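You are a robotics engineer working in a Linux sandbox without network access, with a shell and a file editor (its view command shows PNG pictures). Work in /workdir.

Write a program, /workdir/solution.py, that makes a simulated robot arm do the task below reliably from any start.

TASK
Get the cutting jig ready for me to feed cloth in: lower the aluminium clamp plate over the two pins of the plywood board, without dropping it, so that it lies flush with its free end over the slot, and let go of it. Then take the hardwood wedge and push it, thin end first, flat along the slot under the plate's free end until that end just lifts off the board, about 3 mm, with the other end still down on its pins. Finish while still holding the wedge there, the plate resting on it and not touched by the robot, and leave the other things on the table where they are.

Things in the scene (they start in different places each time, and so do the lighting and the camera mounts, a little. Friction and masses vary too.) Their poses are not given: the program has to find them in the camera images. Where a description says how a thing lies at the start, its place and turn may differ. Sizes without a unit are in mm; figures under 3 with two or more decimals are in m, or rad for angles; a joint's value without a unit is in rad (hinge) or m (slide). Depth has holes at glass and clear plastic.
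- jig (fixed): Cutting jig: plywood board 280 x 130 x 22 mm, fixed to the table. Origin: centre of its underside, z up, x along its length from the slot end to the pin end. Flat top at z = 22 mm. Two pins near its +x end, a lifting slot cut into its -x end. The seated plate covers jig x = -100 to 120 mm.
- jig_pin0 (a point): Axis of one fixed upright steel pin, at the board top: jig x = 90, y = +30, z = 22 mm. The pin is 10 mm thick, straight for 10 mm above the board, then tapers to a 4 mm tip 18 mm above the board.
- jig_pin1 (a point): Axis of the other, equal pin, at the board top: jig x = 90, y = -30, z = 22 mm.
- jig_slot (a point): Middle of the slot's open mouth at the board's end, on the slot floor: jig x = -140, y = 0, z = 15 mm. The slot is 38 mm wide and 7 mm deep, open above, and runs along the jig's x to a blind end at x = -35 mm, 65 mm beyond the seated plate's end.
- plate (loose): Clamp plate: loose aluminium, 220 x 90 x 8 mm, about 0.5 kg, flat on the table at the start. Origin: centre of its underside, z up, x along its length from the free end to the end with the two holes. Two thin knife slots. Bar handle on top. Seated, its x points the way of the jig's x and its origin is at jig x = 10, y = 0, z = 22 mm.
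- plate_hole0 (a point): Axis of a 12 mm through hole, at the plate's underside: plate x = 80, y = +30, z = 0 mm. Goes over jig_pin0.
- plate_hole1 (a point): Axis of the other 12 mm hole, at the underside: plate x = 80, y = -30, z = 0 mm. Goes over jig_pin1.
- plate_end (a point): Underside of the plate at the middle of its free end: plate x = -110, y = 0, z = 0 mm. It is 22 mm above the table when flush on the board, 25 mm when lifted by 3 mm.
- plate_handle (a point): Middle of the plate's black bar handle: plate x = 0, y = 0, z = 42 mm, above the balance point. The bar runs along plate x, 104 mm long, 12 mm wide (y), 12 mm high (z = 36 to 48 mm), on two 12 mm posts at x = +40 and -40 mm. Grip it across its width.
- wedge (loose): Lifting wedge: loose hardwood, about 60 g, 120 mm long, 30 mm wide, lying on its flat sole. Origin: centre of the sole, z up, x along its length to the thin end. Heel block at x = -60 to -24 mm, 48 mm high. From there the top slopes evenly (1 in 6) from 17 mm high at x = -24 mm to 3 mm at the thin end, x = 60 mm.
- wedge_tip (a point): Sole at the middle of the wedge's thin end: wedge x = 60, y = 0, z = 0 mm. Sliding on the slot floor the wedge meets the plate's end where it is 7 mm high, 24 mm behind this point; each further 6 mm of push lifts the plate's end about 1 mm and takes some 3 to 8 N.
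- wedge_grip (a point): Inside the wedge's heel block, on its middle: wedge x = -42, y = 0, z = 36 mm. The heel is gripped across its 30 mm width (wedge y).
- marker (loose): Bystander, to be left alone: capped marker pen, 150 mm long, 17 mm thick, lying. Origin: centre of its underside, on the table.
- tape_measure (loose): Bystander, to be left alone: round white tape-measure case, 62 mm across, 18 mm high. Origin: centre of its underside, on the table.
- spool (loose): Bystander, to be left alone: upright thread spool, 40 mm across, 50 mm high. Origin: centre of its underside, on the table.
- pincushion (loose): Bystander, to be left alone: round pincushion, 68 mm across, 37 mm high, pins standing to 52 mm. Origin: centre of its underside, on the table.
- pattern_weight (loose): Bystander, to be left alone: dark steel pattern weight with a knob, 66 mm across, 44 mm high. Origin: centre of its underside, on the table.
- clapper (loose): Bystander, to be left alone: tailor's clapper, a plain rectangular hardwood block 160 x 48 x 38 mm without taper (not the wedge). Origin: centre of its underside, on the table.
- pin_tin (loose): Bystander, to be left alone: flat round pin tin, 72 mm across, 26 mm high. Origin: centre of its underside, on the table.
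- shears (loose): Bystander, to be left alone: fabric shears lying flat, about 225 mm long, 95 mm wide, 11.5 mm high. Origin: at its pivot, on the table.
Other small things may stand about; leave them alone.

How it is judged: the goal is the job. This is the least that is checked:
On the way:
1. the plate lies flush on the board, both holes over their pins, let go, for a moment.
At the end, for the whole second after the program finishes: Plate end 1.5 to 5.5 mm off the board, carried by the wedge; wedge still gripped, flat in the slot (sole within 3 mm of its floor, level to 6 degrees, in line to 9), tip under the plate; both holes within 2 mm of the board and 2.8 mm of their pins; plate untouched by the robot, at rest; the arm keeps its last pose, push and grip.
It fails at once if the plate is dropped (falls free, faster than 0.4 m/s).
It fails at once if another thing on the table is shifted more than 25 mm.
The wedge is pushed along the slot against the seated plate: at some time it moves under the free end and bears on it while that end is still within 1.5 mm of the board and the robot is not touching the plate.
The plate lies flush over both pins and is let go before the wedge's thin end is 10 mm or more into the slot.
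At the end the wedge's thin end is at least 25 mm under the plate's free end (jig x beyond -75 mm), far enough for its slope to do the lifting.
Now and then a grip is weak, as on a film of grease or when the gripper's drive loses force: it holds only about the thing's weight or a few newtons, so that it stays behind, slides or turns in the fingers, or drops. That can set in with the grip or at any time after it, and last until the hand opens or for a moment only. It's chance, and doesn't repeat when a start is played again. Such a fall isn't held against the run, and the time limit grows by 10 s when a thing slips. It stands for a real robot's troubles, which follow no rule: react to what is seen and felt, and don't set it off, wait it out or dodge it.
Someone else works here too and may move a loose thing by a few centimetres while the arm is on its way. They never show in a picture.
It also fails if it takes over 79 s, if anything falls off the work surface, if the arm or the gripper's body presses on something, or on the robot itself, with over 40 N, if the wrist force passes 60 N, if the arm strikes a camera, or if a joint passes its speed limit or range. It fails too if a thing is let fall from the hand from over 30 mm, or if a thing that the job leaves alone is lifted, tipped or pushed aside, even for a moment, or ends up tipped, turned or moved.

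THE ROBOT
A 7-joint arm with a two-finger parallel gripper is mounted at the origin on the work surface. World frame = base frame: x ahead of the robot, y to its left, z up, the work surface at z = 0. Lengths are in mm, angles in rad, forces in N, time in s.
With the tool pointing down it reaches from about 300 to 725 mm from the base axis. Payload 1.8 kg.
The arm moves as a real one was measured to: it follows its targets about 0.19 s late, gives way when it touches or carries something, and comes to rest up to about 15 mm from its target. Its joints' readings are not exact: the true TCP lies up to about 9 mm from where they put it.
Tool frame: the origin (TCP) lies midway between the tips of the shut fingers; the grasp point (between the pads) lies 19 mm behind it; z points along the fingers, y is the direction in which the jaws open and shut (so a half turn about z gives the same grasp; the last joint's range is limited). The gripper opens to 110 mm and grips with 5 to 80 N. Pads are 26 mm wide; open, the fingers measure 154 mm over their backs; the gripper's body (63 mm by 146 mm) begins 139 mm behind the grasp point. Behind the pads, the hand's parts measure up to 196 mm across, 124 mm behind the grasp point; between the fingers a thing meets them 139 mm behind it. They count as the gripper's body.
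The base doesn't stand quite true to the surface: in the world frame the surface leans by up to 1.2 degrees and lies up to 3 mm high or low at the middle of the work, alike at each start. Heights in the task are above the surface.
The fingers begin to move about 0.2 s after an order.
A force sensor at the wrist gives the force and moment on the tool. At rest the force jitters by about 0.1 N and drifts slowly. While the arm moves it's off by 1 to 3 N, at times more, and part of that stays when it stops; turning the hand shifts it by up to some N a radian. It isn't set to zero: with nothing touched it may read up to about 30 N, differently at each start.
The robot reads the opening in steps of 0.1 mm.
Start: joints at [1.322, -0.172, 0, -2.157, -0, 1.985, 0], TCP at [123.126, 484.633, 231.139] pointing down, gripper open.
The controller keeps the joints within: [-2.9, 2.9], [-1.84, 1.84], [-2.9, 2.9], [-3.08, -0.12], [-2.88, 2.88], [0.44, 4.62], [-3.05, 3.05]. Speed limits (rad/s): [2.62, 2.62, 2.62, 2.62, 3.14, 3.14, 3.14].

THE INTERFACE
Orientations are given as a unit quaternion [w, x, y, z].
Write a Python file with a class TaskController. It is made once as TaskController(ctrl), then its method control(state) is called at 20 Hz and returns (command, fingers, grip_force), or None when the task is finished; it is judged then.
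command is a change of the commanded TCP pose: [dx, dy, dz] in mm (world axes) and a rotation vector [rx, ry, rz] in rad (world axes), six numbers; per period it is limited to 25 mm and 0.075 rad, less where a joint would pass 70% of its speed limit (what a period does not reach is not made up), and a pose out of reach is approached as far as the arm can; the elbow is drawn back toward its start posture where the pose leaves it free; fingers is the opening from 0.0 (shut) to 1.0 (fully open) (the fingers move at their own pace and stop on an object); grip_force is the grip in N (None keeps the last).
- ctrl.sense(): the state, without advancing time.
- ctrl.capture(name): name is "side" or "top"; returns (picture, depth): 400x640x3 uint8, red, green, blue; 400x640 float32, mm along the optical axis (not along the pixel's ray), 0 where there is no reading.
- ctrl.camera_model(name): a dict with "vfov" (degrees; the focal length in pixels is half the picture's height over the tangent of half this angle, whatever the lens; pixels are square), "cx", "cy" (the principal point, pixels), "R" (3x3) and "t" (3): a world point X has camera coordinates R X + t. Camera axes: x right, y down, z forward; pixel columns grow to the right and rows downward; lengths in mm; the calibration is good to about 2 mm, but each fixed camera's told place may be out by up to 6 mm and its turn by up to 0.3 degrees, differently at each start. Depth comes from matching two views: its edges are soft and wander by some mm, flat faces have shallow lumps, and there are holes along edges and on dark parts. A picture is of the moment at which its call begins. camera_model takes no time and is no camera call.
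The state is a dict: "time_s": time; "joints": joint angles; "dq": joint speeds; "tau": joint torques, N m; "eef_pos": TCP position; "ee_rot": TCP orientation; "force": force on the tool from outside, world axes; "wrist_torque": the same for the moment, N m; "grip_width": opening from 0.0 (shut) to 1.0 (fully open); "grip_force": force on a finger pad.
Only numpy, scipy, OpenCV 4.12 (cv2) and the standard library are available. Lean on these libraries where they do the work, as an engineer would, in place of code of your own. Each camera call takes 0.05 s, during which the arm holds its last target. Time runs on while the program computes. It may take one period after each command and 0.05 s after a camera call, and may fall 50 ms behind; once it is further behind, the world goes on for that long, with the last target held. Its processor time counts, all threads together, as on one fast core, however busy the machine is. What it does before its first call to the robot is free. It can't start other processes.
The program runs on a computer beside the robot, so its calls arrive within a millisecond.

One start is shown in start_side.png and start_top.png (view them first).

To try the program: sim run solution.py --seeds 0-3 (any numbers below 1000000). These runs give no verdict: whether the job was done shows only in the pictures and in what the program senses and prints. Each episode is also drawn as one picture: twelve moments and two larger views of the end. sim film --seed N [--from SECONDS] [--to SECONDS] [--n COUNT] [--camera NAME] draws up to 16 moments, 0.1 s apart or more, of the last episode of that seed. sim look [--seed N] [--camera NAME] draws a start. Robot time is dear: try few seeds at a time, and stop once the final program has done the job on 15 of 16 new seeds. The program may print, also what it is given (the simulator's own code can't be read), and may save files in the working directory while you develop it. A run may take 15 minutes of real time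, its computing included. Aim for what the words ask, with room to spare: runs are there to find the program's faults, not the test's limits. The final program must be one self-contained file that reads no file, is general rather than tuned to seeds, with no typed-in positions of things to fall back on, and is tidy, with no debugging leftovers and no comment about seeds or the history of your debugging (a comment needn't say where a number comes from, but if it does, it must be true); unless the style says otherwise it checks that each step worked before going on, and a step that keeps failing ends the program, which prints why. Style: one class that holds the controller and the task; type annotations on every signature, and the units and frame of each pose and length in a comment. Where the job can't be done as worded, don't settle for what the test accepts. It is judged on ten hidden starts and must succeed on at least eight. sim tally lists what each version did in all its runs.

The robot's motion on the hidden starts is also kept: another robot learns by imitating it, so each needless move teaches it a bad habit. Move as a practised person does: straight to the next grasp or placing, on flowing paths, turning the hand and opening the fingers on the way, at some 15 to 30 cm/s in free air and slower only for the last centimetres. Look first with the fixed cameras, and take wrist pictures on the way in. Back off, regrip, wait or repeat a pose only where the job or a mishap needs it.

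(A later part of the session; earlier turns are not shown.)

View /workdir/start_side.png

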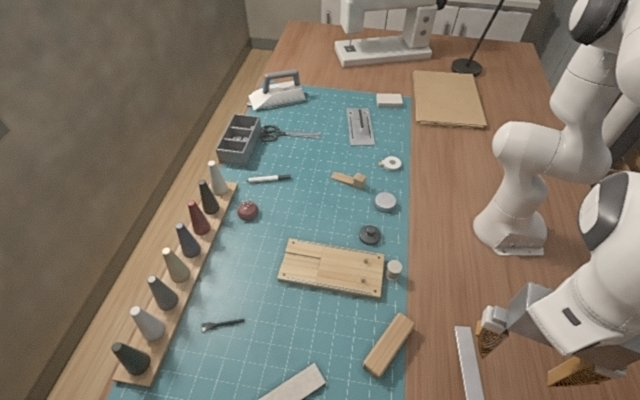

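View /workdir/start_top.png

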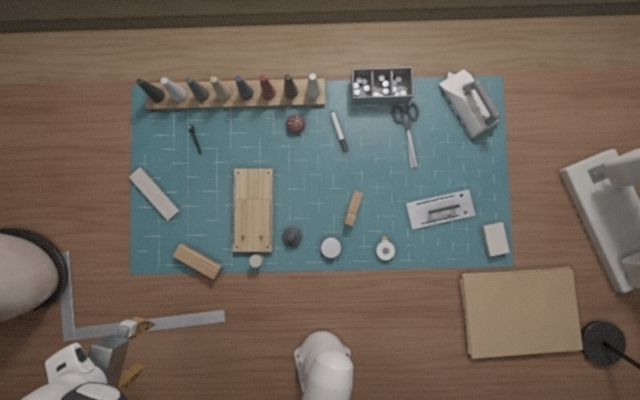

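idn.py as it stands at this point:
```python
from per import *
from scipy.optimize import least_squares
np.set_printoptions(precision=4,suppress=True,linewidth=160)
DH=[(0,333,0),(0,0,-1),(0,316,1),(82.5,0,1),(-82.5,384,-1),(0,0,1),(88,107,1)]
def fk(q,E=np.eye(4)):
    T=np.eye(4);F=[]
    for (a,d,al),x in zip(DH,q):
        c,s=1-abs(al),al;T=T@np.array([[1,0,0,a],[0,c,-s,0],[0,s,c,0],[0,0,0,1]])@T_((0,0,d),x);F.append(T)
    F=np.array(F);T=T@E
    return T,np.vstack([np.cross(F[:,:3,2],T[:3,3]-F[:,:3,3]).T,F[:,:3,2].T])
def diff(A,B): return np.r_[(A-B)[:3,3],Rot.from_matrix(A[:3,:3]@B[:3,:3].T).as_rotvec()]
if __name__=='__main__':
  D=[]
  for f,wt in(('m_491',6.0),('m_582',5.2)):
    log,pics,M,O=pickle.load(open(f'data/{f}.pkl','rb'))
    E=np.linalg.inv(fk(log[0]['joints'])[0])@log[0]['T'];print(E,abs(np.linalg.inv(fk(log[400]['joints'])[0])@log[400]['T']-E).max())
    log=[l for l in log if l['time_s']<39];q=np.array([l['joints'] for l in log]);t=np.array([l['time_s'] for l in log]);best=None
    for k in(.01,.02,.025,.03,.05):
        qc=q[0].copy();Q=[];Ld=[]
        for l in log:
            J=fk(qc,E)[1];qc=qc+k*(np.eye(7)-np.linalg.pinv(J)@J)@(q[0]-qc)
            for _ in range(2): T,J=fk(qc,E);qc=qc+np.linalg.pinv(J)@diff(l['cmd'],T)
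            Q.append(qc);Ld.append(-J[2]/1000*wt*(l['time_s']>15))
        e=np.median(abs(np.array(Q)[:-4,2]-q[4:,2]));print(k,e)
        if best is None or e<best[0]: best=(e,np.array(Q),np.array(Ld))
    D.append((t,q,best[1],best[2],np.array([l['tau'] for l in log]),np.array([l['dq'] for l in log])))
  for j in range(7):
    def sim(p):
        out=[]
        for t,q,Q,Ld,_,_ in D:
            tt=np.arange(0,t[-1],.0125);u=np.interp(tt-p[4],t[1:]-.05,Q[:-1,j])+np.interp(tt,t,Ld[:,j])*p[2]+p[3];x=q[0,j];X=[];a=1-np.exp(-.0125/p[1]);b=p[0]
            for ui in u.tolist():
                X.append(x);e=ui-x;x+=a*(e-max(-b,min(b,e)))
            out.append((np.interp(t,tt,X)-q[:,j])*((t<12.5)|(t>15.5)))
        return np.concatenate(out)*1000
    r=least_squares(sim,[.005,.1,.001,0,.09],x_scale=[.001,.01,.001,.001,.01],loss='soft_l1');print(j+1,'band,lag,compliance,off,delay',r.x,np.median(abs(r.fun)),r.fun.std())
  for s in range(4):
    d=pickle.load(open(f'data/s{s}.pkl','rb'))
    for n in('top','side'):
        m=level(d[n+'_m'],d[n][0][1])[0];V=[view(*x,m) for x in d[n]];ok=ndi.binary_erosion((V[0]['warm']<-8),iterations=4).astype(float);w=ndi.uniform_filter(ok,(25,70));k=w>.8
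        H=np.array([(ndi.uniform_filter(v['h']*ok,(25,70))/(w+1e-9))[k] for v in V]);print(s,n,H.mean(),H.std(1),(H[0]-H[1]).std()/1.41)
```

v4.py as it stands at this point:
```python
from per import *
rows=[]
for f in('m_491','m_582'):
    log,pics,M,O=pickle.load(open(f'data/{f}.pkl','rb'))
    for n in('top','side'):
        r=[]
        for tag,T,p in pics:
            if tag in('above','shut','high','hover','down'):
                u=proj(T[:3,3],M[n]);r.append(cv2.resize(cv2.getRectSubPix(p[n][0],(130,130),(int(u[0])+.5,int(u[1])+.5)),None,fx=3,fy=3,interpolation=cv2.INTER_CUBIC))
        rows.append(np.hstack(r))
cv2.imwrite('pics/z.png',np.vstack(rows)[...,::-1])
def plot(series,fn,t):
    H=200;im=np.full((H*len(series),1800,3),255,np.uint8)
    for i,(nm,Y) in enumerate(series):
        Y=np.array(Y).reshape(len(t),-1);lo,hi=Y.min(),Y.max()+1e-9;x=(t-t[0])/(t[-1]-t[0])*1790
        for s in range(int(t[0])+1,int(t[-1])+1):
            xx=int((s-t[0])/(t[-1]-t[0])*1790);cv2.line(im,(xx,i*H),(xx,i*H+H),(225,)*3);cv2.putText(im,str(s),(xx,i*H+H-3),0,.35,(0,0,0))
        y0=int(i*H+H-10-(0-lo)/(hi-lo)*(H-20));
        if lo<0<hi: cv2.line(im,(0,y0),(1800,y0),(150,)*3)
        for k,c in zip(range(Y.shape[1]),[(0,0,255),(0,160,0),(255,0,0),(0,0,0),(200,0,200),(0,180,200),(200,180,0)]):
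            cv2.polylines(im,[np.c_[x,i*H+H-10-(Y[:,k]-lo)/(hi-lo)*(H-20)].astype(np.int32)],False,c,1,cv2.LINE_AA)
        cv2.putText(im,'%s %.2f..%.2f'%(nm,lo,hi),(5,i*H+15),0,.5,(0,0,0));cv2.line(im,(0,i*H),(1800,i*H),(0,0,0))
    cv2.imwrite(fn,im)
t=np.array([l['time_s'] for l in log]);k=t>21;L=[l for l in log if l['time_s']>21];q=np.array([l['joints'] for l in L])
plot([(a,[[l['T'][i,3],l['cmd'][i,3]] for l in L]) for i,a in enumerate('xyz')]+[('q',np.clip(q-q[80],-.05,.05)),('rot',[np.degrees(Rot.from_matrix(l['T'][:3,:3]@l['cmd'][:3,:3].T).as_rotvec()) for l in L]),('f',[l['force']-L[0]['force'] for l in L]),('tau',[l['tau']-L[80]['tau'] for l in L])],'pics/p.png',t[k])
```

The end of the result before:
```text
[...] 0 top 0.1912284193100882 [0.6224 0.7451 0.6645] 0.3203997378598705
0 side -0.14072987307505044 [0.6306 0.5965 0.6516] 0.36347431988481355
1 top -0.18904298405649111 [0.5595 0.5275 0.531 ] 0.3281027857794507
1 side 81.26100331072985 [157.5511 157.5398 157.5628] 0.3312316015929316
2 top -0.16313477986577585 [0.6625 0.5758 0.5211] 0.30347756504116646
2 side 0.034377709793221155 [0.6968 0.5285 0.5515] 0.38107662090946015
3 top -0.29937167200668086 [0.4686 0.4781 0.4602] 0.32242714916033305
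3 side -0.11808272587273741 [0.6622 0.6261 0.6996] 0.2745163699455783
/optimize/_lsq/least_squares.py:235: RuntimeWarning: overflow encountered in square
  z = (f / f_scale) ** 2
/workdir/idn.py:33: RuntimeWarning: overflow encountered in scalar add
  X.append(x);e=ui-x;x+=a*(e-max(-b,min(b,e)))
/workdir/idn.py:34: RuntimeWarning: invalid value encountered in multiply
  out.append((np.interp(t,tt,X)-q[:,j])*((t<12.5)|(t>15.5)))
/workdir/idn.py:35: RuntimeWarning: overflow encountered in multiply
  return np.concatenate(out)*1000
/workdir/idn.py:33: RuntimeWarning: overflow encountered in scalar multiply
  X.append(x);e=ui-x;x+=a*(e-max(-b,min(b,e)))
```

```bash
cd /workdir; python3 - <<'E'
import pickle,numpy as np
log=pickle.load(open('data/m_491.pkl','rb'))[0]
for l in log[::40]: print(round(l['time_s'],1),l['joints'].round(3))
E
sed -i 's/@(q\[0\]-qc)/@((q[0]-qc)*[0,0,1,0,0,0,0])/; s/for k in(.01,.02,.025,.03,.05)/for k in(.03,.04,.05,.06,.075,.1)/' idn.py; python3 idn.py 2>&1| head -28
```

```text
0.0 [ 1.322e+00 -1.730e-01 -1.000e-03 -2.156e+00  0.000e+00  1.985e+00
  0.000e+00]
2.5 [ 0.824 -0.423 -0.382 -2.428 -0.154  2.021 -0.421]
4.5 [ 0.247 -0.182 -0.507 -2.376 -0.128  2.211 -0.953]
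6.5 [-0.262  0.202 -0.343 -2.093  0.083  2.275 -1.333]
8.5 [-0.43   0.197 -0.174 -2.086  0.031  2.286 -1.304]
10.6 [-0.512  0.285 -0.089 -2.129  0.02   2.418 -1.295]
12.6 [-0.548  0.303 -0.053 -2.129  0.008  2.434 -1.289]
14.8 [-0.563  0.303 -0.038 -2.129  0.     2.439 -1.283]
16.9 [-0.572  0.162 -0.024 -2.062  0.     2.228 -1.283]
18.9 [-0.159 -0.079  0.333 -2.355  0.014  2.247 -0.092]
21.0 [ 0.23   0.082  0.258 -2.179 -0.023  2.247  0.457]
23.0 [ 0.358  0.153  0.128 -2.185 -0.023  2.299  0.457]
25.1 [ 0.427  0.144  0.063 -2.203 -0.03   2.34   0.474]
27.1 [ 0.447  0.144  0.032 -2.195 -0.03   2.34   0.474]
29.1 [ 0.467  0.144  0.023 -2.203 -0.03   2.34   0.474]
31.1 [ 0.492  0.144  0.022 -2.203 -0.03   2.34   0.492]
33.1 [ 4.930e-01  1.440e-01  1.000e-03 -2.203e+00 -3.000e-02  2.340e+00
  4.920e-01]
35.1 [ 4.930e-01  1.190e-01  1.000e-03 -2.203e+00 -3.000e-02  2.340e+00
  4.920e-01]
37.2 [ 4.930e-01  1.190e-01  1.000e-03 -2.221e+00 -3.000e-02  2.340e+00
  4.920e-01]
39.2 [ 4.930e-01  1.570e-01  1.000e-03 -2.237e+00 -3.000e-02  2.390e+00
  4.920e-01]
41.2 [ 4.930e-01  1.710e-01 -2.000e-03 -2.241e+00 -3.000e-02  2.415e+00
  4.920e-01]
/workdir/idn.py:33: RuntimeWarning: overflow encountered in scalar multiply
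  X.append(x);e=ui-x;x+=a*(e-max(-b,min(b,e)))
/workdir/idn.py:34: RuntimeWarning: invalid value encountered in multiply
  out.append((np.interp(t,tt,X)-q[:,j])*((t<12.5)|(t>15.5)))
/workdir/idn.py:33: RuntimeWarning: overflow encountered in scalar add
  X.append(x);e=ui-x;x+=a*(e-max(-b,min(b,e)))
/workdir/idn.py:35: RuntimeWarning: overflow encountered in multiply
  return np.concatenate(out)*1000
[[  1.    0.    0.    0. ]
 [ -0.    1.   -0.   -0. ]
 [  0.    0.    1.  241.3]
 [  0.    0.    0.    1. ]] 2.8421709430404007e-13
0.03 0.011957063490789802
0.04 0.017247447746609017
0.05 0.029402039252199343
0.06 0.03601491404654239
0.075 0.04123738840484771
0.1 0.044708717760460565
[[  1.    0.   -0.   -0. ]
 [ -0.    1.   -0.   -0. ]
 [  0.    0.    1.  241.3]
 [  0.    0.    0.    1. ]] 1.9895196601282805e-13
0.03 0.010771561329159395
0.04 0.011425264063198201
0.05 0.026048172597967163
0.06 0.03248406827658627
0.075 0.03665926634986071
0.1 0.03974990886515385
```

```bash
cd /workdir; sed -i 's/for k in(.03,.04,.05,.06,.075,.1)/for k in(.031,.033,.035,.037)/; s/loss=.soft_l1.)/loss="soft_l1",bounds=([0,.02,-.01,-.05,0],[.05,.4,.1,.05,.3]))/; /^  for s in range(4)/,$d' idn.py; python3 idn.py 2>&1| tail -22
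python3 - <<'E'
import pickle,numpy as np
np.set_printoptions(precision=3,suppress=True,linewidth=160)
log=pickle.load(open('data/m_491.pkl','rb'))[0]
for l in log:
    if 12.7<l['time_s']<14.2: print(round(l['time_s'],2),round(l['grip_width']*110,1),round(l['grip_force'],1),l['force'],l['wrist_torque'],l['eef_pos'])
E
```

```text
 [ -0.    1.   -0.   -0. ]
 [  0.    0.    1.  241.3]
 [  0.    0.    0.    1. ]] 2.8421709430404007e-13
0.031 0.0086129285980487
0.033 0.004883558378005252
0.035 0.0050304473854160345
0.037 0.009145902724891993
[[  1.    0.   -0.   -0. ]
 [ -0.    1.   -0.   -0. ]
 [  0.    0.    1.  241.3]
 [  0.    0.    0.    1. ]] 1.9895196601282805e-13
0.031 0.007579199195033728
0.033 0.005664944348476251
0.035 0.00625683647519285
0.037 0.009273423195726375
1 band,lag,compliance,off,delay [ 0.      0.02    0.0068 -0.0067  0.0934] 5.868452034916331 16.960919230253307
2 band,lag,compliance,off,delay [0.0113 0.1997 0.0066 0.0103 0.1182] 2.2218421985542305 7.6461684675097645
3 band,lag,compliance,off,delay [0.     0.158  0.0849 0.0037 0.0446] 4.368331369643846 23.036034056248432
4 band,lag,compliance,off,delay [0.0174 0.1498 0.0004 0.0083 0.1458] 5.781084453114538 7.743912203948511
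5 band,lag,compliance,off,delay [ 0.0186  0.2972  0.1    -0.0022  0.    ] 2.0594884665326494 9.153138253773788
6 band,lag,compliance,off,delay [ 0.0255  0.02   -0.0017  0.0062  0.2111] 0.9573168908334484 4.280922665993359
7 band,lag,compliance,off,delay [ 0.0175  0.1459  0.001  -0.003   0.0804] 3.4600651570105225 9.417151320934686
12.72 60.5 0.0 [  7.424  10.561 -18.812] [ 0.185 -0.286 -0.112] [ 472.941 -326.964   24.882]
12.77 60.5 0.0 [  7.513  10.351 -18.558] [ 0.197 -0.288 -0.099] [ 472.936 -326.985   24.884]
12.82 60.5 0.0 [  7.478  10.446 -18.743] [ 0.191 -0.296 -0.112] [ 472.942 -326.979   24.879]
12.97 60.5 0.0 [  7.473  10.33  -18.481] [ 0.187 -0.291 -0.116] [ 472.945 -326.985   24.876]
13.02 60.5 0.0 [  7.661  10.541 -18.554] [ 0.195 -0.288 -0.1  ] [ 472.928 -326.972   24.858]
13.07 60.5 0.0 [  7.651  10.513 -18.577] [ 0.192 -0.291 -0.118] [ 472.933 -326.982   24.867]
13.12 60.5 0.0 [  7.568  10.393 -18.637] [ 0.193 -0.294 -0.102] [ 472.957 -326.982   24.871]
13.17 51.5 0.0 [  7.486  10.609 -18.492] [ 0.19  -0.293 -0.118] [ 472.941 -326.968   24.865]
13.22 34.7 0.0 [  7.455  10.444 -18.563] [ 0.185 -0.29  -0.115] [ 472.951 -326.961   24.859]
13.27 15.5 2.9 [ 10.545   6.23  -19.497] [-1.568 -1.487 -0.086] [ 473.251 -327.29    24.967]
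13.32 9.2 60.0 [  7.246  10.83  -16.781] [ 0.388 -0.3   -0.154] [ 474.066 -328.125   25.161]
13.37 9.2 60.0 [  6.457  10.932 -17.778] [ 0.316 -0.108 -0.137] [ 474.043 -328.146   25.14 ]
13.42 9.2 60.0 [  6.345  10.86  -17.527] [ 0.319 -0.045 -0.128] [ 474.048 -328.146   25.141]
13.47 9.2 60.0 [  6.365  10.977 -17.512] [ 0.307 -0.03  -0.129] [ 474.038 -328.128   25.118]
13.52 9.2 60.0 [  6.344  10.994 -17.155] [ 0.319 -0.025 -0.129] [ 474.052 -328.114   25.131]
13.57 9.2 60.0 [  6.09   10.92  -17.207] [ 0.319 -0.011 -0.13 ] [ 474.059 -328.124   25.128]
13.62 9.2 60.0 [  6.304  10.954 -16.984] [ 0.326 -0.001 -0.113] [ 474.032 -328.136   25.114]
13.67 9.2 60.0 [  6.374  10.974 -17.014] [ 0.332  0.005 -0.124] [ 474.051 -328.135   25.128]
13.72 9.2 60.0 [  6.14   10.909 -16.863] [ 0.339  0.008 -0.117] [ 474.044 -328.12    25.12 ]
13.77 9.2 60.0 [  6.155  11.02  -16.627] [ 0.346  0.014 -0.129] [ 474.041 -328.125   25.111]
13.82 9.2 60.0 [  6.373  10.922 -16.646] [ 0.354  0.008 -0.117] [ 474.039 -328.129   25.117]
13.87 9.2 60.0 [  6.142  10.917 -16.437] [ 0.346  0.022 -0.121] [ 474.056 -328.119   25.125]
13.92 9.2 60.0 [  6.037  10.984 -16.508] [ 0.358  0.03  -0.127] [ 474.043 -328.124   25.118]
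13.97 9.2 60.0 [  6.076  10.882 -16.296] [ 0.362  0.036 -0.124] [ 474.02  -328.121   25.092]
14.02 9.2 60.0 [  6.163  10.984 -16.102] [ 0.364  0.043 -0.117] [ 474.031 -328.134   25.101]
14.07 9.2 60.0 [  6.072  11.028 -16.19 ] [ 0.364  0.047 -0.118] [ 474.038 -328.118   25.096]
14.12 9.2 60.0 [  6.241  10.782 -15.969] [ 0.371  0.052 -0.136] [ 474.029 -328.11    25.086]
14.17 9.2 60.0 [  6.064  11.16  -15.934] [ 0.367  0.053 -0.122] [ 474.03  -328.113   25.087]
```

```bash
cd /workdir; sed -n '/^def plot/,/cv2.imwrite(fn/p' v4.py | sed '1i import numpy as np,cv2' > pl.py; cat > idn2.py <<'E'
from idn import *
from pl import plot
E=T_((0,0,241.3))
def Yg(q):
    T=np.eye(4);F=[]
    for (a,d,al),x in zip(DH,q):
        c,s=1-abs(al),al;T=T@np.array([[1,0,0,a],[0,c,-s,0],[0,s,c,0],[0,0,0,1]])@T_((0,0,d),x);F.append(T)
    Y=np.zeros((7,21))
    for j in range(7):
        for i in range(j,7): Y[j,3*i:3*i+3]=np.cross(F[j][:3,2],F[i][:3,:3].T)[:,2]
    return Y
R=[]
for f in('m_491','m_582'):
    log=pickle.load(open(f'data/{f}.pkl','rb'))[0]
    for a,b,l in zip(log,log[1:],log[2:]):
        R.append((diff(b['cmd'],l['T']),diff(b['cmd'],a['cmd']),fk(l['joints'],E)[1],Yg(l['joints']),l['tau'],l['dq'],l['time_s']))
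er,dc,J,Y,tau,dq,t=map(np.array,zip(*R));W=np.r_[1,1,1,300,300,300]
def ej(p): return p[:7]*(tau-Y@p[15:])
f=lambda p:np.r_[((np.einsum('nij,nj->ni',J,ej(p)+p[7:14]*dq)+p[14]*dc-er)*W).ravel(),p[15:]*1e-3]
r=least_squares(f,np.r_[[.01]*7,[.15]*7,.5,np.zeros(21)],x_scale='jac');r=least_squares(f,r.x,x_scale='jac',loss='soft_l1',f_scale=.3);p=r.x
print('K',1/p[:7],'T',p[7:15],np.median(abs(r.fun)))
e=ej(p)
for j in range(7):
    k=(abs(dq[:,j])>.012)&(t<39);ld=J[:,2,j]/1000*5.6*(t>15);c=np.linalg.lstsq(np.c_[np.sign(dq[k,j]),dq[k,j],np.ones(k.sum())],(e[:,j]-p[j]*ld)[k],rcond=None)[0];print(j+1,c);e[:,j]-=p[j]*ld
n=np.argmax(np.diff(t)<0)-70
plot([('e%d'%(j+1),np.c_[e[:n,j]*1000,np.clip(dq[:n,j]*200,-8,8)]) for j in range(7)],'pics/p.png',t[:n])
E
python3 idn2.py
```

View /workdir/pics/p.png

```text
K [ 512.9225  323.1786 3162.0901 3007.4322   63.3102   45.3291   21.915 ] T [0.0826 0.1705 0.0743 0.1662 0.0856 0.1783 0.0856 1.9517] 0.8567196483745922
1 [ 0.0022 -0.0018  0.0005]
2 [ 0.0039 -0.0015 -0.0147]
3 [ 0.0001  0.0003 -0.0002]
4 [ 0.0004 -0.0007 -0.0093]
5 [ 0.0143 -0.0084  0.0008]
6 [ 0.0131  0.0111 -0.0068]
7 [0.0156 0.0008 0.0003]
```

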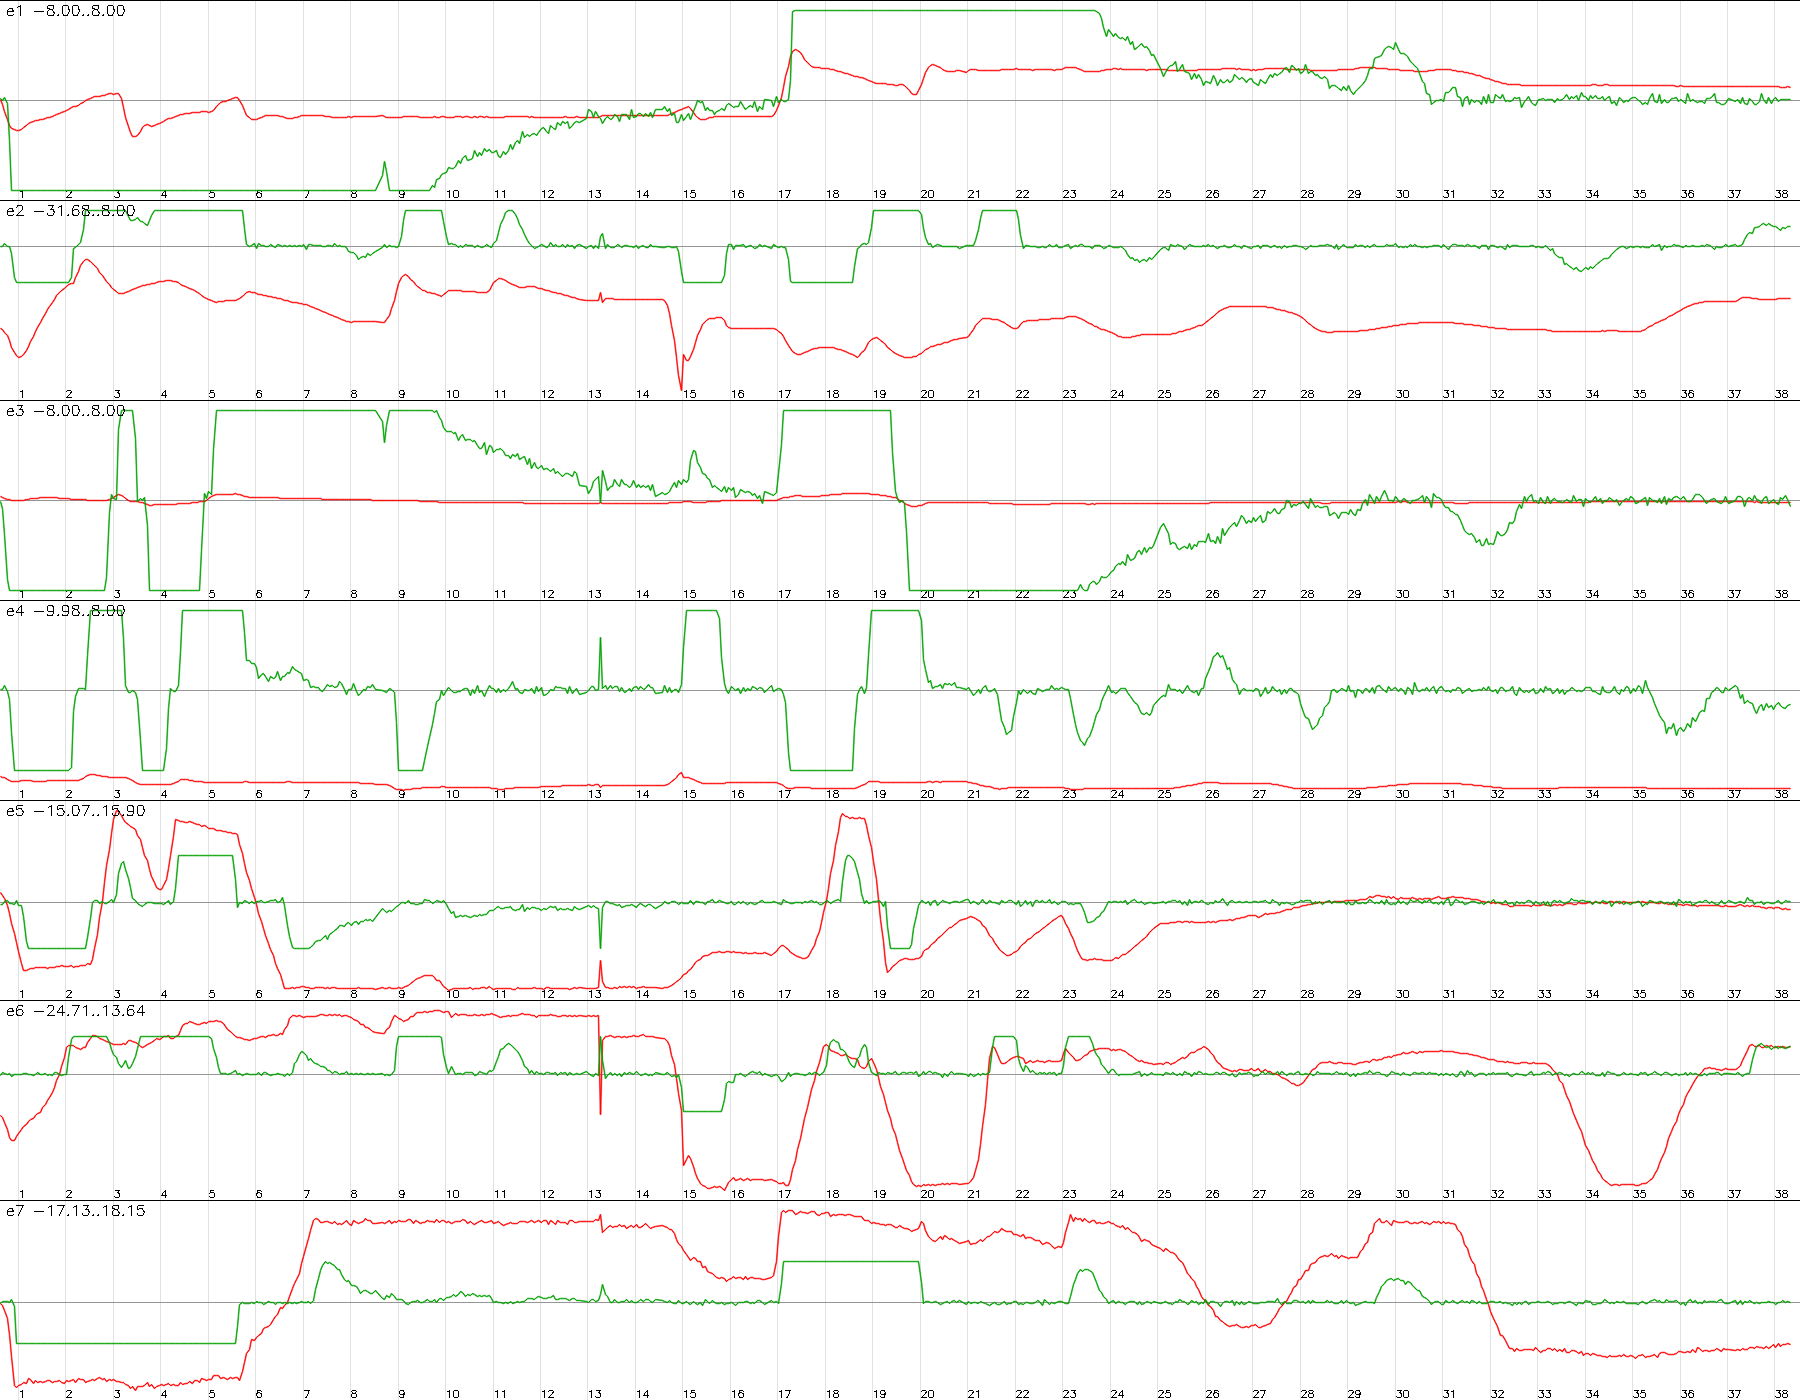

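```bash
cd /workdir; sed -n '1,/^er,dc/p' idn2.py > idn3.py; cat >> idn3.py <<'E'
run=np.cumsum(np.r_[0,np.diff(t)<0]);k=(t>22.3)|((t>6.5)&(t<8.4))|((t>10.2)&(t<12.8));seg=(run*2+(t>15))[k];er,dc,J,Y,tau,dq,t=[a[k] for a in(er,dc,J,Y,tau,dq,t)]
def ej(p): return p[:7]*(tau-Y@p[15:36])
f=lambda p:np.r_[((np.einsum('nij,nj->ni',J,ej(p)+p[7:14]*dq)+p[14]*dc+p[36:].reshape(4,6)[seg]-er)*W).ravel(),p[15:36]*1e-3,(p[36:].reshape(4,6)*W).ravel()*.1]
r=least_squares(f,np.r_[[.01]*7,[.15]*7,.5,np.zeros(45)],x_scale='jac');p=r.x
print('K',1/p[:7],'T',p[7:15],np.median(abs(r.fun)));print(p[36:].reshape(4,6))
e=ej(p)-p[:7]*J[:,2]/1000*(5.6*(t>15))[:,None]
for j in range(7):
    print(j+1,[np.percentile(e[k,j],[20,50,80]) if k.any() else None for s in(1,-1) for k in[(s*dq[:,j]>.008)&(t<39)]])
E
python3 idn3.py
```

```text
K [ 333.0861  317.0988 2695.7285  549.7471  103.53     37.7895   25.9657] T [0.0842 0.157  0.0389 0.2316 0.1223 0.1786 0.11   2.6069] 0.6306508828792587
[[ -8.2331   9.3745 -29.8835   0.0144   0.0105  -0.0132]
 [-28.992  -16.9098 -47.1942  -0.0443   0.0685   0.0021]
 [  2.9659   6.0318  -8.9724   0.0021  -0.0228  -0.0138]
 [-13.9071  -1.3146 -29.7749   0.0025   0.0207  -0.0003]]
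1 [array([0.004 , 0.0041, 0.0042]), array([-0.0027, -0.0025, -0.0023])]
2 [array([-0.0705, -0.0393, -0.0309]), array([-0.0785, -0.0473, -0.0445])]
3 [array([-0.0026, -0.0016, -0.0004]), array([-0.0022, -0.0014, -0.0011])]
4 [array([0.0278, 0.0284, 0.0318]), array([0.0251, 0.0265, 0.029 ])]
5 [array([0.011 , 0.0117, 0.0121]), array([-0.0362, -0.0334, -0.0316])]
6 [array([-0.0451, -0.0342, -0.0141]), array([-0.0666, -0.0651, -0.0628])]
7 [array([0.0117, 0.0121, 0.0124]), None]
```

```bash
cd /workdir; sed -n '1,/^er,dc/p' idn2.py > idn3.py; cat >> idn3.py <<'E'
run=np.cumsum(np.r_[0,np.diff(t)<0]);k=((t>15.5)&(t<39))|(t<12.8);er,dc,J,Y,tau,dq,t,run=[a[k] for a in(er,dc,J,Y,tau,dq,t,run)]
S=np.r_[[1e-3]*3,1,1,1];er*=S;dc*=S;J*=S[:,None];Jp=np.linalg.pinv(J);N=np.linalg.svd(J)[2][:,-1]
tau=tau-J[:,2]*(np.array([6.1,5.2])[run]*(t>15))[:,None]
mv=lambda A,x:np.einsum('nij,nj->ni',A,x)
def f(p):
    e=er-p[18]*dc;r=mv(J.transpose(0,2,1),np.repeat(p[14:16],3)*e-np.repeat(p[16:18],3)*mv(J,dq))+p[:7]*mv(Jp,e)-p[7:14]*dq+Y@p[19:]-tau
    n=N*p[:7];n/=np.linalg.norm(n,axis=1)[:,None];r-=n*(r*n).sum(1)[:,None]
    return np.r_[r.ravel(),p[19:]*1e-3]
r=least_squares(f,np.r_[40,30,50,25,35,25,10,4,6,5,5,3,2,1,400,15,37,2,.5,np.zeros(21)],x_scale='jac');r=least_squares(f,r.x,x_scale='jac',loss='soft_l1',f_scale=.02);p=r.x
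print(p[:19],np.median(abs(r.fun)));e=tau-Y@p[19:]
for j in range(7):
    print(j+1,[np.percentile(e[k,j],[15,50,85]) if k.any() else None for s in(1,-1) for k in[(s*dq[:,j]>.008)&(abs(dq[:,j])<.3)]])
E
python3 idn3.py
```

```text
[250.9401  41.7043 146.4388  31.6212  42.5242  25.2898  12.2356  35.1172   8.7243  15.0645   5.7369   5.6087   2.4374   1.5492  35.7834   7.9518  -0.8517
   2.0318   0.9142] 0.07949836888271451
1 [array([1.2965, 1.3578, 1.4401]), array([-0.9296, -0.8364, -0.7295])]
2 [array([-0.6956, -0.1153,  0.3209]), array([-2.4874, -2.2713, -0.9326])]
3 [array([-0.0225,  0.2904,  1.1559]), array([-0.5577, -0.3214, -0.1644])]
4 [array([0.3161, 0.7715, 1.1327]), array([-1.279 , -0.6436, -0.4387])]
5 [array([0.9447, 1.0198, 1.0872]), array([-0.9706, -0.7874, -0.7391])]
6 [array([0.6301, 0.7495, 0.8268]), array([-1.0633, -1.0178, -0.9758])]
7 [array([0.3401, 0.3497, 0.3612]), array([-0.359 , -0.3408, -0.3274])]
```

```bash
cd /workdir; python3 - <<'E'
s=open('idn3.py').read()
s=s.replace("e=er-p[18]*dc;r=mv(J.transpose(0,2,1),np.repeat(p[14:16],3)*e-np.repeat(p[16:18],3)*mv(J,dq))","e=er-p[18]*dc+p[41:47];A=np.eye(6);A[0,4]=p[40];A[1,3]=-p[40];Jf=A@J;r=mv(Jf.transpose(0,2,1),np.repeat(p[14:16],3)*(e@A.T)-np.repeat(p[16:18],3)*mv(Jf,dq))").replace("p[19:]","p[19:40]").replace("np.zeros(21)]","np.zeros(21),.24,np.zeros(6)]").replace("print(p[:19]","print(p[40:],p[:19]")
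open('idn3.py','w').write(s)
E
python3 idn3.py
```

```text
[ 0.2331 -0.0002  0.0025 -0.0016  0.0065  0.0044 -0.0013] [236.1248  39.4057  95.0859  32.3524  40.8758  24.5896  10.6073  42.6251   9.1412  13.2185   5.7262   5.6919   1.8343   1.5185  64.1255  12.5917  -9.0543
   1.8919   1.0038] 0.05865581841851686
1 [array([1.2965, 1.3578, 1.4401]), array([-0.9296, -0.8364, -0.7295])]
2 [array([-0.4214,  0.0321,  0.6182]), array([-2.3582, -2.1307, -0.9864])]
3 [array([0.0658, 0.367 , 1.1273]), array([-0.5374, -0.2138, -0.0551])]
4 [array([0.3562, 0.7467, 1.2459]), array([-1.2401, -0.5549, -0.1878])]
5 [array([1.244 , 1.405 , 1.4631]), array([-0.5865, -0.5575, -0.4109])]
6 [array([0.4106, 0.6171, 0.9777]), array([-1.3176, -1.2956, -1.214 ])]
7 [array([0.337 , 0.3461, 0.3575]), array([-0.3629, -0.3432, -0.3306])]
```

```bash
cd /workdir; sed -i 's/k=((t>15.5)&(t<39))|(t<12.8);/k=(((t>15.5)\&(t<39))|(t<12.8))\&(ndi.maximum_filter1d(abs(dc[:,:3]).max(1),15)<1);/' idn3.py; python3 idn3.py; sed 's/(((t>15.5)&(t<39))|(t<12.8))/((t>20)\&(t<39))/' idn3.py > idn4.py; python3 idn4.py
```

```text
[ 0.2434  0.005   0.0108  0.0125  0.0376 -0.0155 -0.0102] [ 45.4725  27.2376  33.1805  24.9629  43.1209  26.8106   9.2259  -1.7361  -4.947    2.7796  -1.7506  13.7855   2.5358   0.1904 309.1168  14.4835  21.5291
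   2.2041   1.3629] 0.036586754906645425
1 [array([1.3163, 1.3626, 1.4282]), array([-0.9154, -0.8014, -0.7637])]
2 [array([-5.1217, -4.8273, -2.7712]), array([-7.4127, -7.1861, -4.7354])]
3 [array([-0.5125,  0.1012,  0.3818]), array([-0.0763,  0.0046,  0.1858])]
4 [array([2.5317, 2.6145, 4.8426]), array([2.8877, 3.0259, 3.2938])]
5 [array([3.5009, 3.5134, 3.549 ]), array([1.7374, 2.0878, 2.1853])]
6 [array([-0.2391,  1.8855,  2.2713]), array([-2.0919, -2.0843, -2.0762])]
7 [array([0.3375, 0.3497, 0.3782]), None]
[ 0.2351  0.0001  0.0069 -0.0059  0.0228  0.0015 -0.0054] [ 47.6756  33.664   57.6478  22.5706  29.3326  25.9473   9.6841   6.376    8.8063   8.1301   3.2811   1.061    2.1689   0.3425 378.769   14.5176  26.1646
   1.704    1.4749] 0.015036496319617343
1 [array([1.3163, 1.3626, 1.4282]), None]
2 [array([-1.321 , -1.1485, -0.8878]), array([-3.5386, -3.3846, -3.1074])]
3 [None, array([0.0222, 0.0914, 0.1604])]
4 [array([1.7412, 2.0582, 2.2597]), array([0.0841, 0.3243, 0.5851])]
5 [array([1.9969, 2.0064, 2.0167]), array([0.369 , 0.3704, 0.3788])]
6 [array([1.4489, 1.7494, 1.86  ]), None]
7 [array([0.3353, 0.3404, 0.3478]), None]
```

```bash
cd /workdir; cat > sur.py <<'E'
import os;os.environ['OPENBLAS_NUM_THREADS']='1'
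from idn import *
from pl import plot
E=T_((0,0,241.3));Kq=np.array([40,30,50,25,35,25,10.]);Dq=np.array([4,6,5,5,3,2,1.]);Kx=np.repeat([400e-6,15],3);Dx=np.repeat([37e-6,2],3)
FR=np.array([1.1,1.15,.9,1.1,.85,.6,.35])
def add(T,d):
    T=T.copy();T[:3,3]+=d[:3];T[:3,:3]=cv2.Rodrigues(np.array(d[3:]))[0]@T[:3,:3];return T
class Arm:
    def __init__(s,q,fr=FR,off=np.array([-.25,0,0,0,0,0,0]),nd=7): s.q=q.copy();s.v=np.zeros(7);s.qc=q.copy();s.buf=[q.copy()]*nd;s.fr=fr;s.off=off;s.w=0
    def step(s,d,n=5):
        T,J=fk(s.qc,E);G=add(T,d);q0=s.qc;s.qc=s.qc-.034*(np.eye(7)-np.linalg.pinv(J)@J)[:,2]*s.qc[2]
        for _ in range(2): T,J=fk(s.qc,E);s.qc=s.qc+np.linalg.pinv(J)@diff(G,T)
        J=fk(s.q)[1];K=np.diag(Kq)+J.T*Kx@J;D=np.diag(Dq)+J.T*Dx@J;M=np.diag([.4,.6,.3,.25,.1,.1,.08])+J[:3].T@J[:3]*4e-6;h=.01;A=M+h*D
        for i in range(n):
            s.buf.append(q0+(s.qc-q0)*min(1,(i+1)/5));b=M@s.v+h*(K@(s.buf.pop(0)-s.q)+s.off-J[2]*s.w/1000);v=s.v
            for _ in range(5):
                for j in range(7):
                    r=b[j]-A[j]@v+A[j,j]*v[j];f=s.fr[j]*h;v[j]=(r-max(-f,min(f,r)))/A[j,j]
            s.q=s.q+h*v
if __name__=='__main__':
    log=pickle.load(open('data/m_582.pkl','rb'))[0];log=[l for l in log if l['time_s']<39]
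    def run(p):
        a=Arm(log[0]['joints'],p[:7],p[7:]);prev=log[0]['T'];o=[]
        for l,n in zip(log,log[1:]):
            a.w=5.2*(l['time_s']>15);a.step(diff(l['cmd'],prev));prev=l['cmd'];o.append([diff(fk(a.q,E)[0],prev),diff(n['T'],prev)])
        return np.array(o)*[1,1,1,200,200,200]
    t=np.array([l['time_s'] for l in log[1:]]);k=(t<12.8)|(t>15.5)
    def f(x): o=run(x-2);return (o[k,0]-o[k,1]).ravel()
    r=least_squares(f,np.r_[FR,-.25,np.zeros(6)]+2,diff_step=.02,loss='soft_l1',max_nfev=8);print(r.x-2,np.median(abs(r.fun)));o=run(r.x-2)
    plot([(str(i),o[:,:,i].clip(-20,20)) for i in range(6)],'pics/p.png',t)
E
time python3 sur.py
```

View /workdir/pics/p.png

```text
[ 1.4217  1.1954  0.3717  0.8525  0.8827  0.7572  0.4025  0.0775  0.5142  0.2109  0.307  -0.1427  0.1215  0.0206] 0.157437517052895

real	1m26.047s
user	1m25.893s
sys	0m0.068s
```

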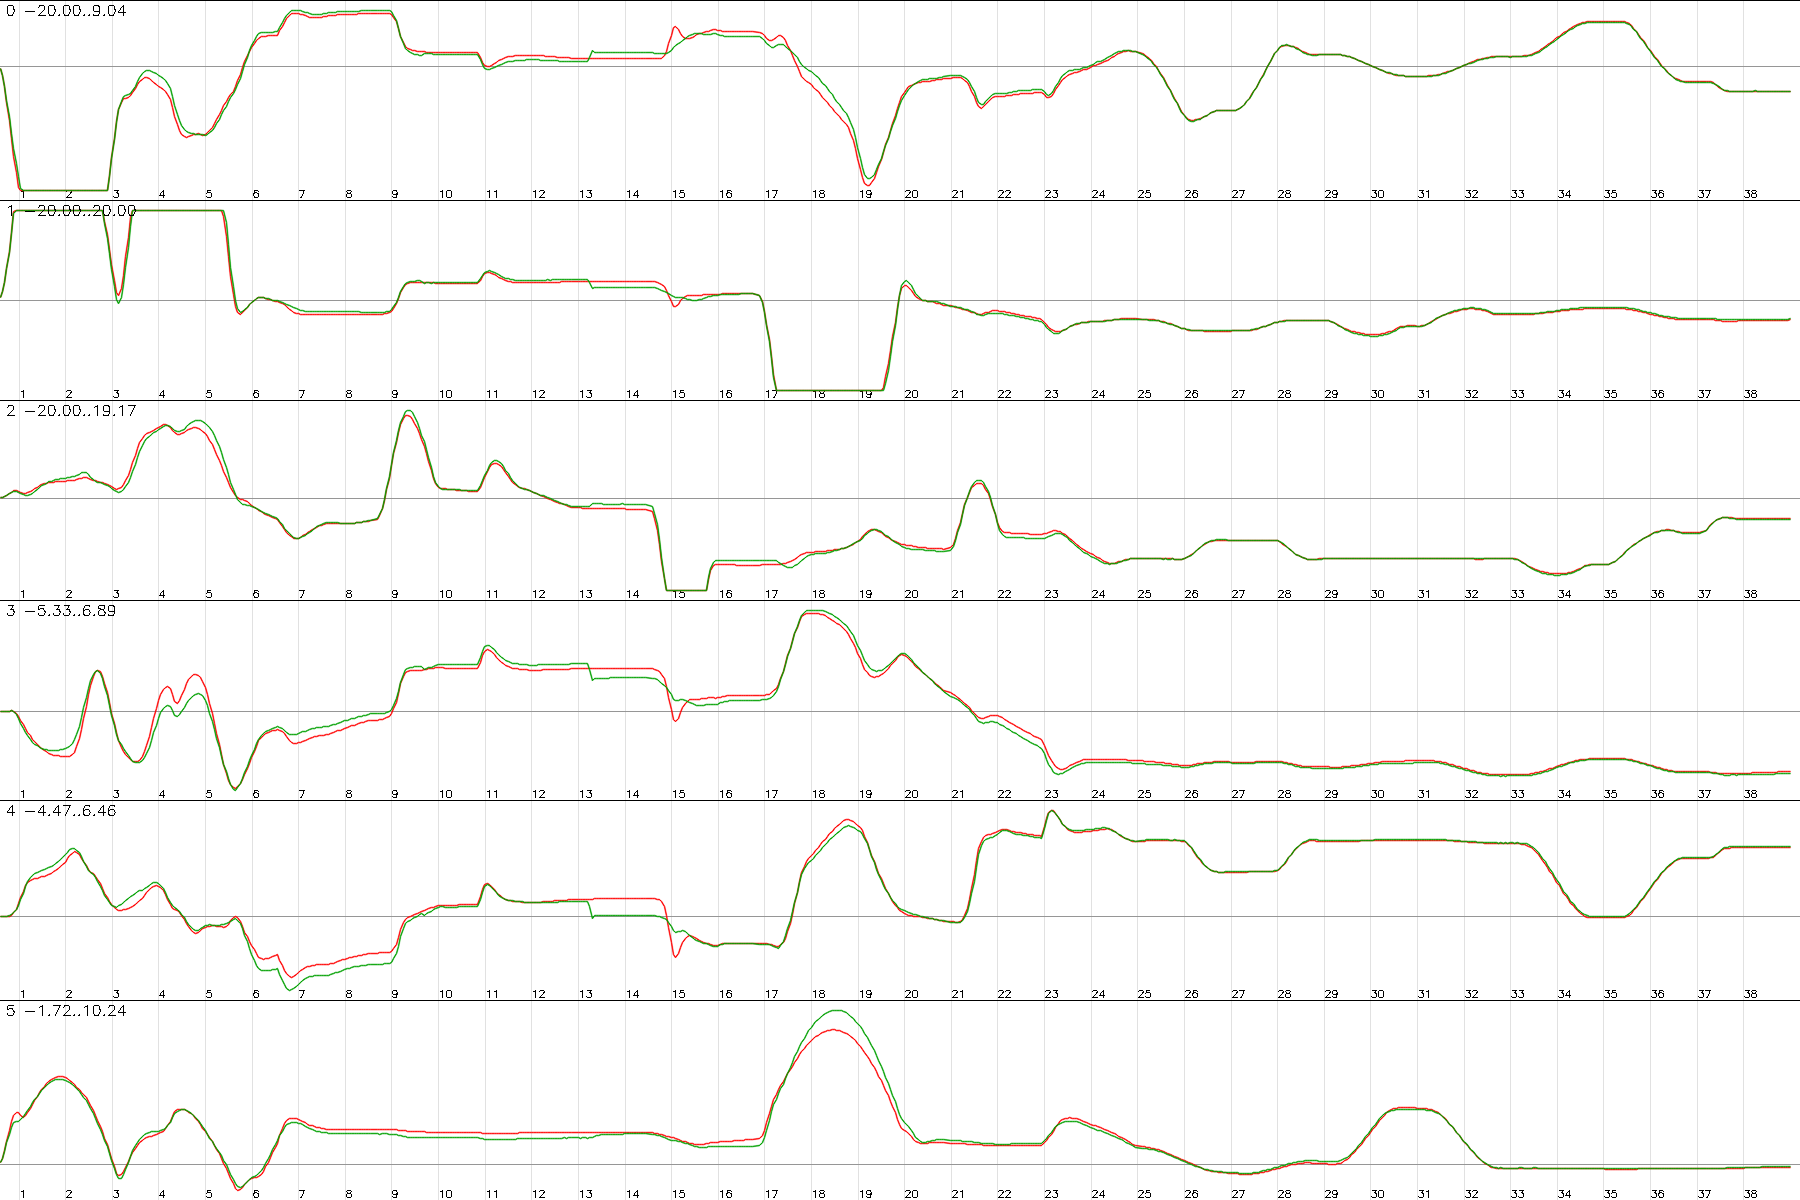

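```bash
cd /workdir; cat > tune.py <<'E'
from sur import *
from multiprocessing import Pool
F0=np.array([1.3,1.2,.45,.85,.88,.75,.38]);O0=np.array([0,.5,.2,.3,-.14,.12,0])
q0=np.array([-.45,.303,-.15,-2.129,0.03,2.439,-1.283])
def pose(x):
    T=T_(x[:3],x[3]);return T@np.diag([1.,-1,-1,1])
def trial(p,seed,full=False):
    gain,lam,v0,P,Ki,lead,tv=p;g=np.random.default_rng(seed);a=Arm(q0,F0*g.uniform(.85,1.15,7),O0+F0*g.normal(0,.1,7));T=fk(q0,E)[0];x0=np.r_[T[:3,3],yaw(T)];cmd=T.copy();I=np.zeros(6)
    a.w=g.uniform(-.6,.6);goal=np.r_[g.uniform(480,680),g.uniform(120,250),x0[2],g.uniform(-.3,.3)]
    mv=[(0.2,.9,np.r_[0,0,80,0]),(.6,2.8,goal-x0),(3,.7,np.r_[0,0,-28,0]),(3.5,.4,np.r_[g.normal(0,2,2),0,.005]),(3.7,1.5,np.r_[0,0,-28,0]),(5.3,2,np.r_[-50,g.normal(0,10),0,0])]
    def ref(t): return pose(x0+sum(d*(lambda u:u*u*(3-2*u))(min(1,max(0,(t-s)/D))) for s,D,d in mv))
    o=[];U=[]
    for t in np.arange(0,8.5,.05):
        T,J=fk(a.q,E);Jf=fk(a.q)[1];Jp=np.linalg.pinv(J);K=np.diag(Kq)+Jf.T*Kx@Jf;D=np.diag(Dq)+Jf.T*Dx@Jf;e=diff(ref(t),T)
        dq=Jp@diff(ref(t+tv+.05),ref(t+tv-.05))/.1-.68*(np.eye(7)-Jp@J)[:,2]*a.q[2]
        I+=Ki*.05*np.clip(e,-np.repeat([2,.01],3),np.repeat([2,.01],3))
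        u=J@np.linalg.solve(K,gain*F0*np.tanh((dq+lam*Jp@e)/v0)-O0+D@dq)+P*e+I
        c=add(ref(t+lead),u);a.step(diff(c,cmd));cmd=c;o.append(e*[1,1,1,100,100,100]);U.append(u[:3])
    o=np.array(o);U=np.array(U)
    if full: return o,U
    return np.sqrt((o[70:]**2).sum(1).mean())+.15*np.sqrt((o[:70]**2).sum(1).mean())+.3*np.sqrt((np.diff(U[70:],2,axis=0)**2).sum(1).mean())
def cost(p): return np.mean([trial(p,s) for s in range(5)])
if __name__=='__main__':
    m=np.log([.85,3,.015,.5,1.5,.08,.1]);sd=np.array([.15,.5,.5,.5,.5,.2,.3]);g=np.random.default_rng(0)
    with Pool(4) as P:
        for it in range(7):
            X=m+sd*g.normal(size=(32,7));c=np.array(P.map(cost,np.exp(X)));k=c.argsort()[:7];m=X[k].mean(0);sd=.6*sd+.4*X[k].std(0);print(c[k].mean(),np.exp(m))
    R=[trial(np.exp(m),s,True) for s in range(10,15)];plot([('e',r[0]) for r in R]+[('u',R[0][1])],'pics/p.png',np.arange(0,8.5,.05))
E
time python3 tune.py
```

View /workdir/pics/p.png

```text
1.9814310814494391 [0.8977 3.756  0.016  0.4952 1.8584 0.0961 0.1227]
1.7818558329934027 [0.8362 4.4996 0.0128 0.5099 1.5377 0.1085 0.137 ]
1.574533307242889 [0.8533 3.9748 0.0123 0.5238 1.6621 0.1048 0.1587]
1.4732324076965493 [0.8564 4.4896 0.0101 0.5912 1.6263 0.1079 0.1694]
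1.4242446913309763 [0.8807 3.8003 0.0089 0.592  1.4403 0.1074 0.1783]
1.3222042038844102 [0.9101 3.8842 0.0076 0.5078 1.4088 0.1098 0.1885]
1.2613791567417205 [0.9342 4.6862 0.0074 0.4713 1.3534 0.11   0.1875]

real	1m1.852s
user	4m0.501s
sys	0m0.142s
```

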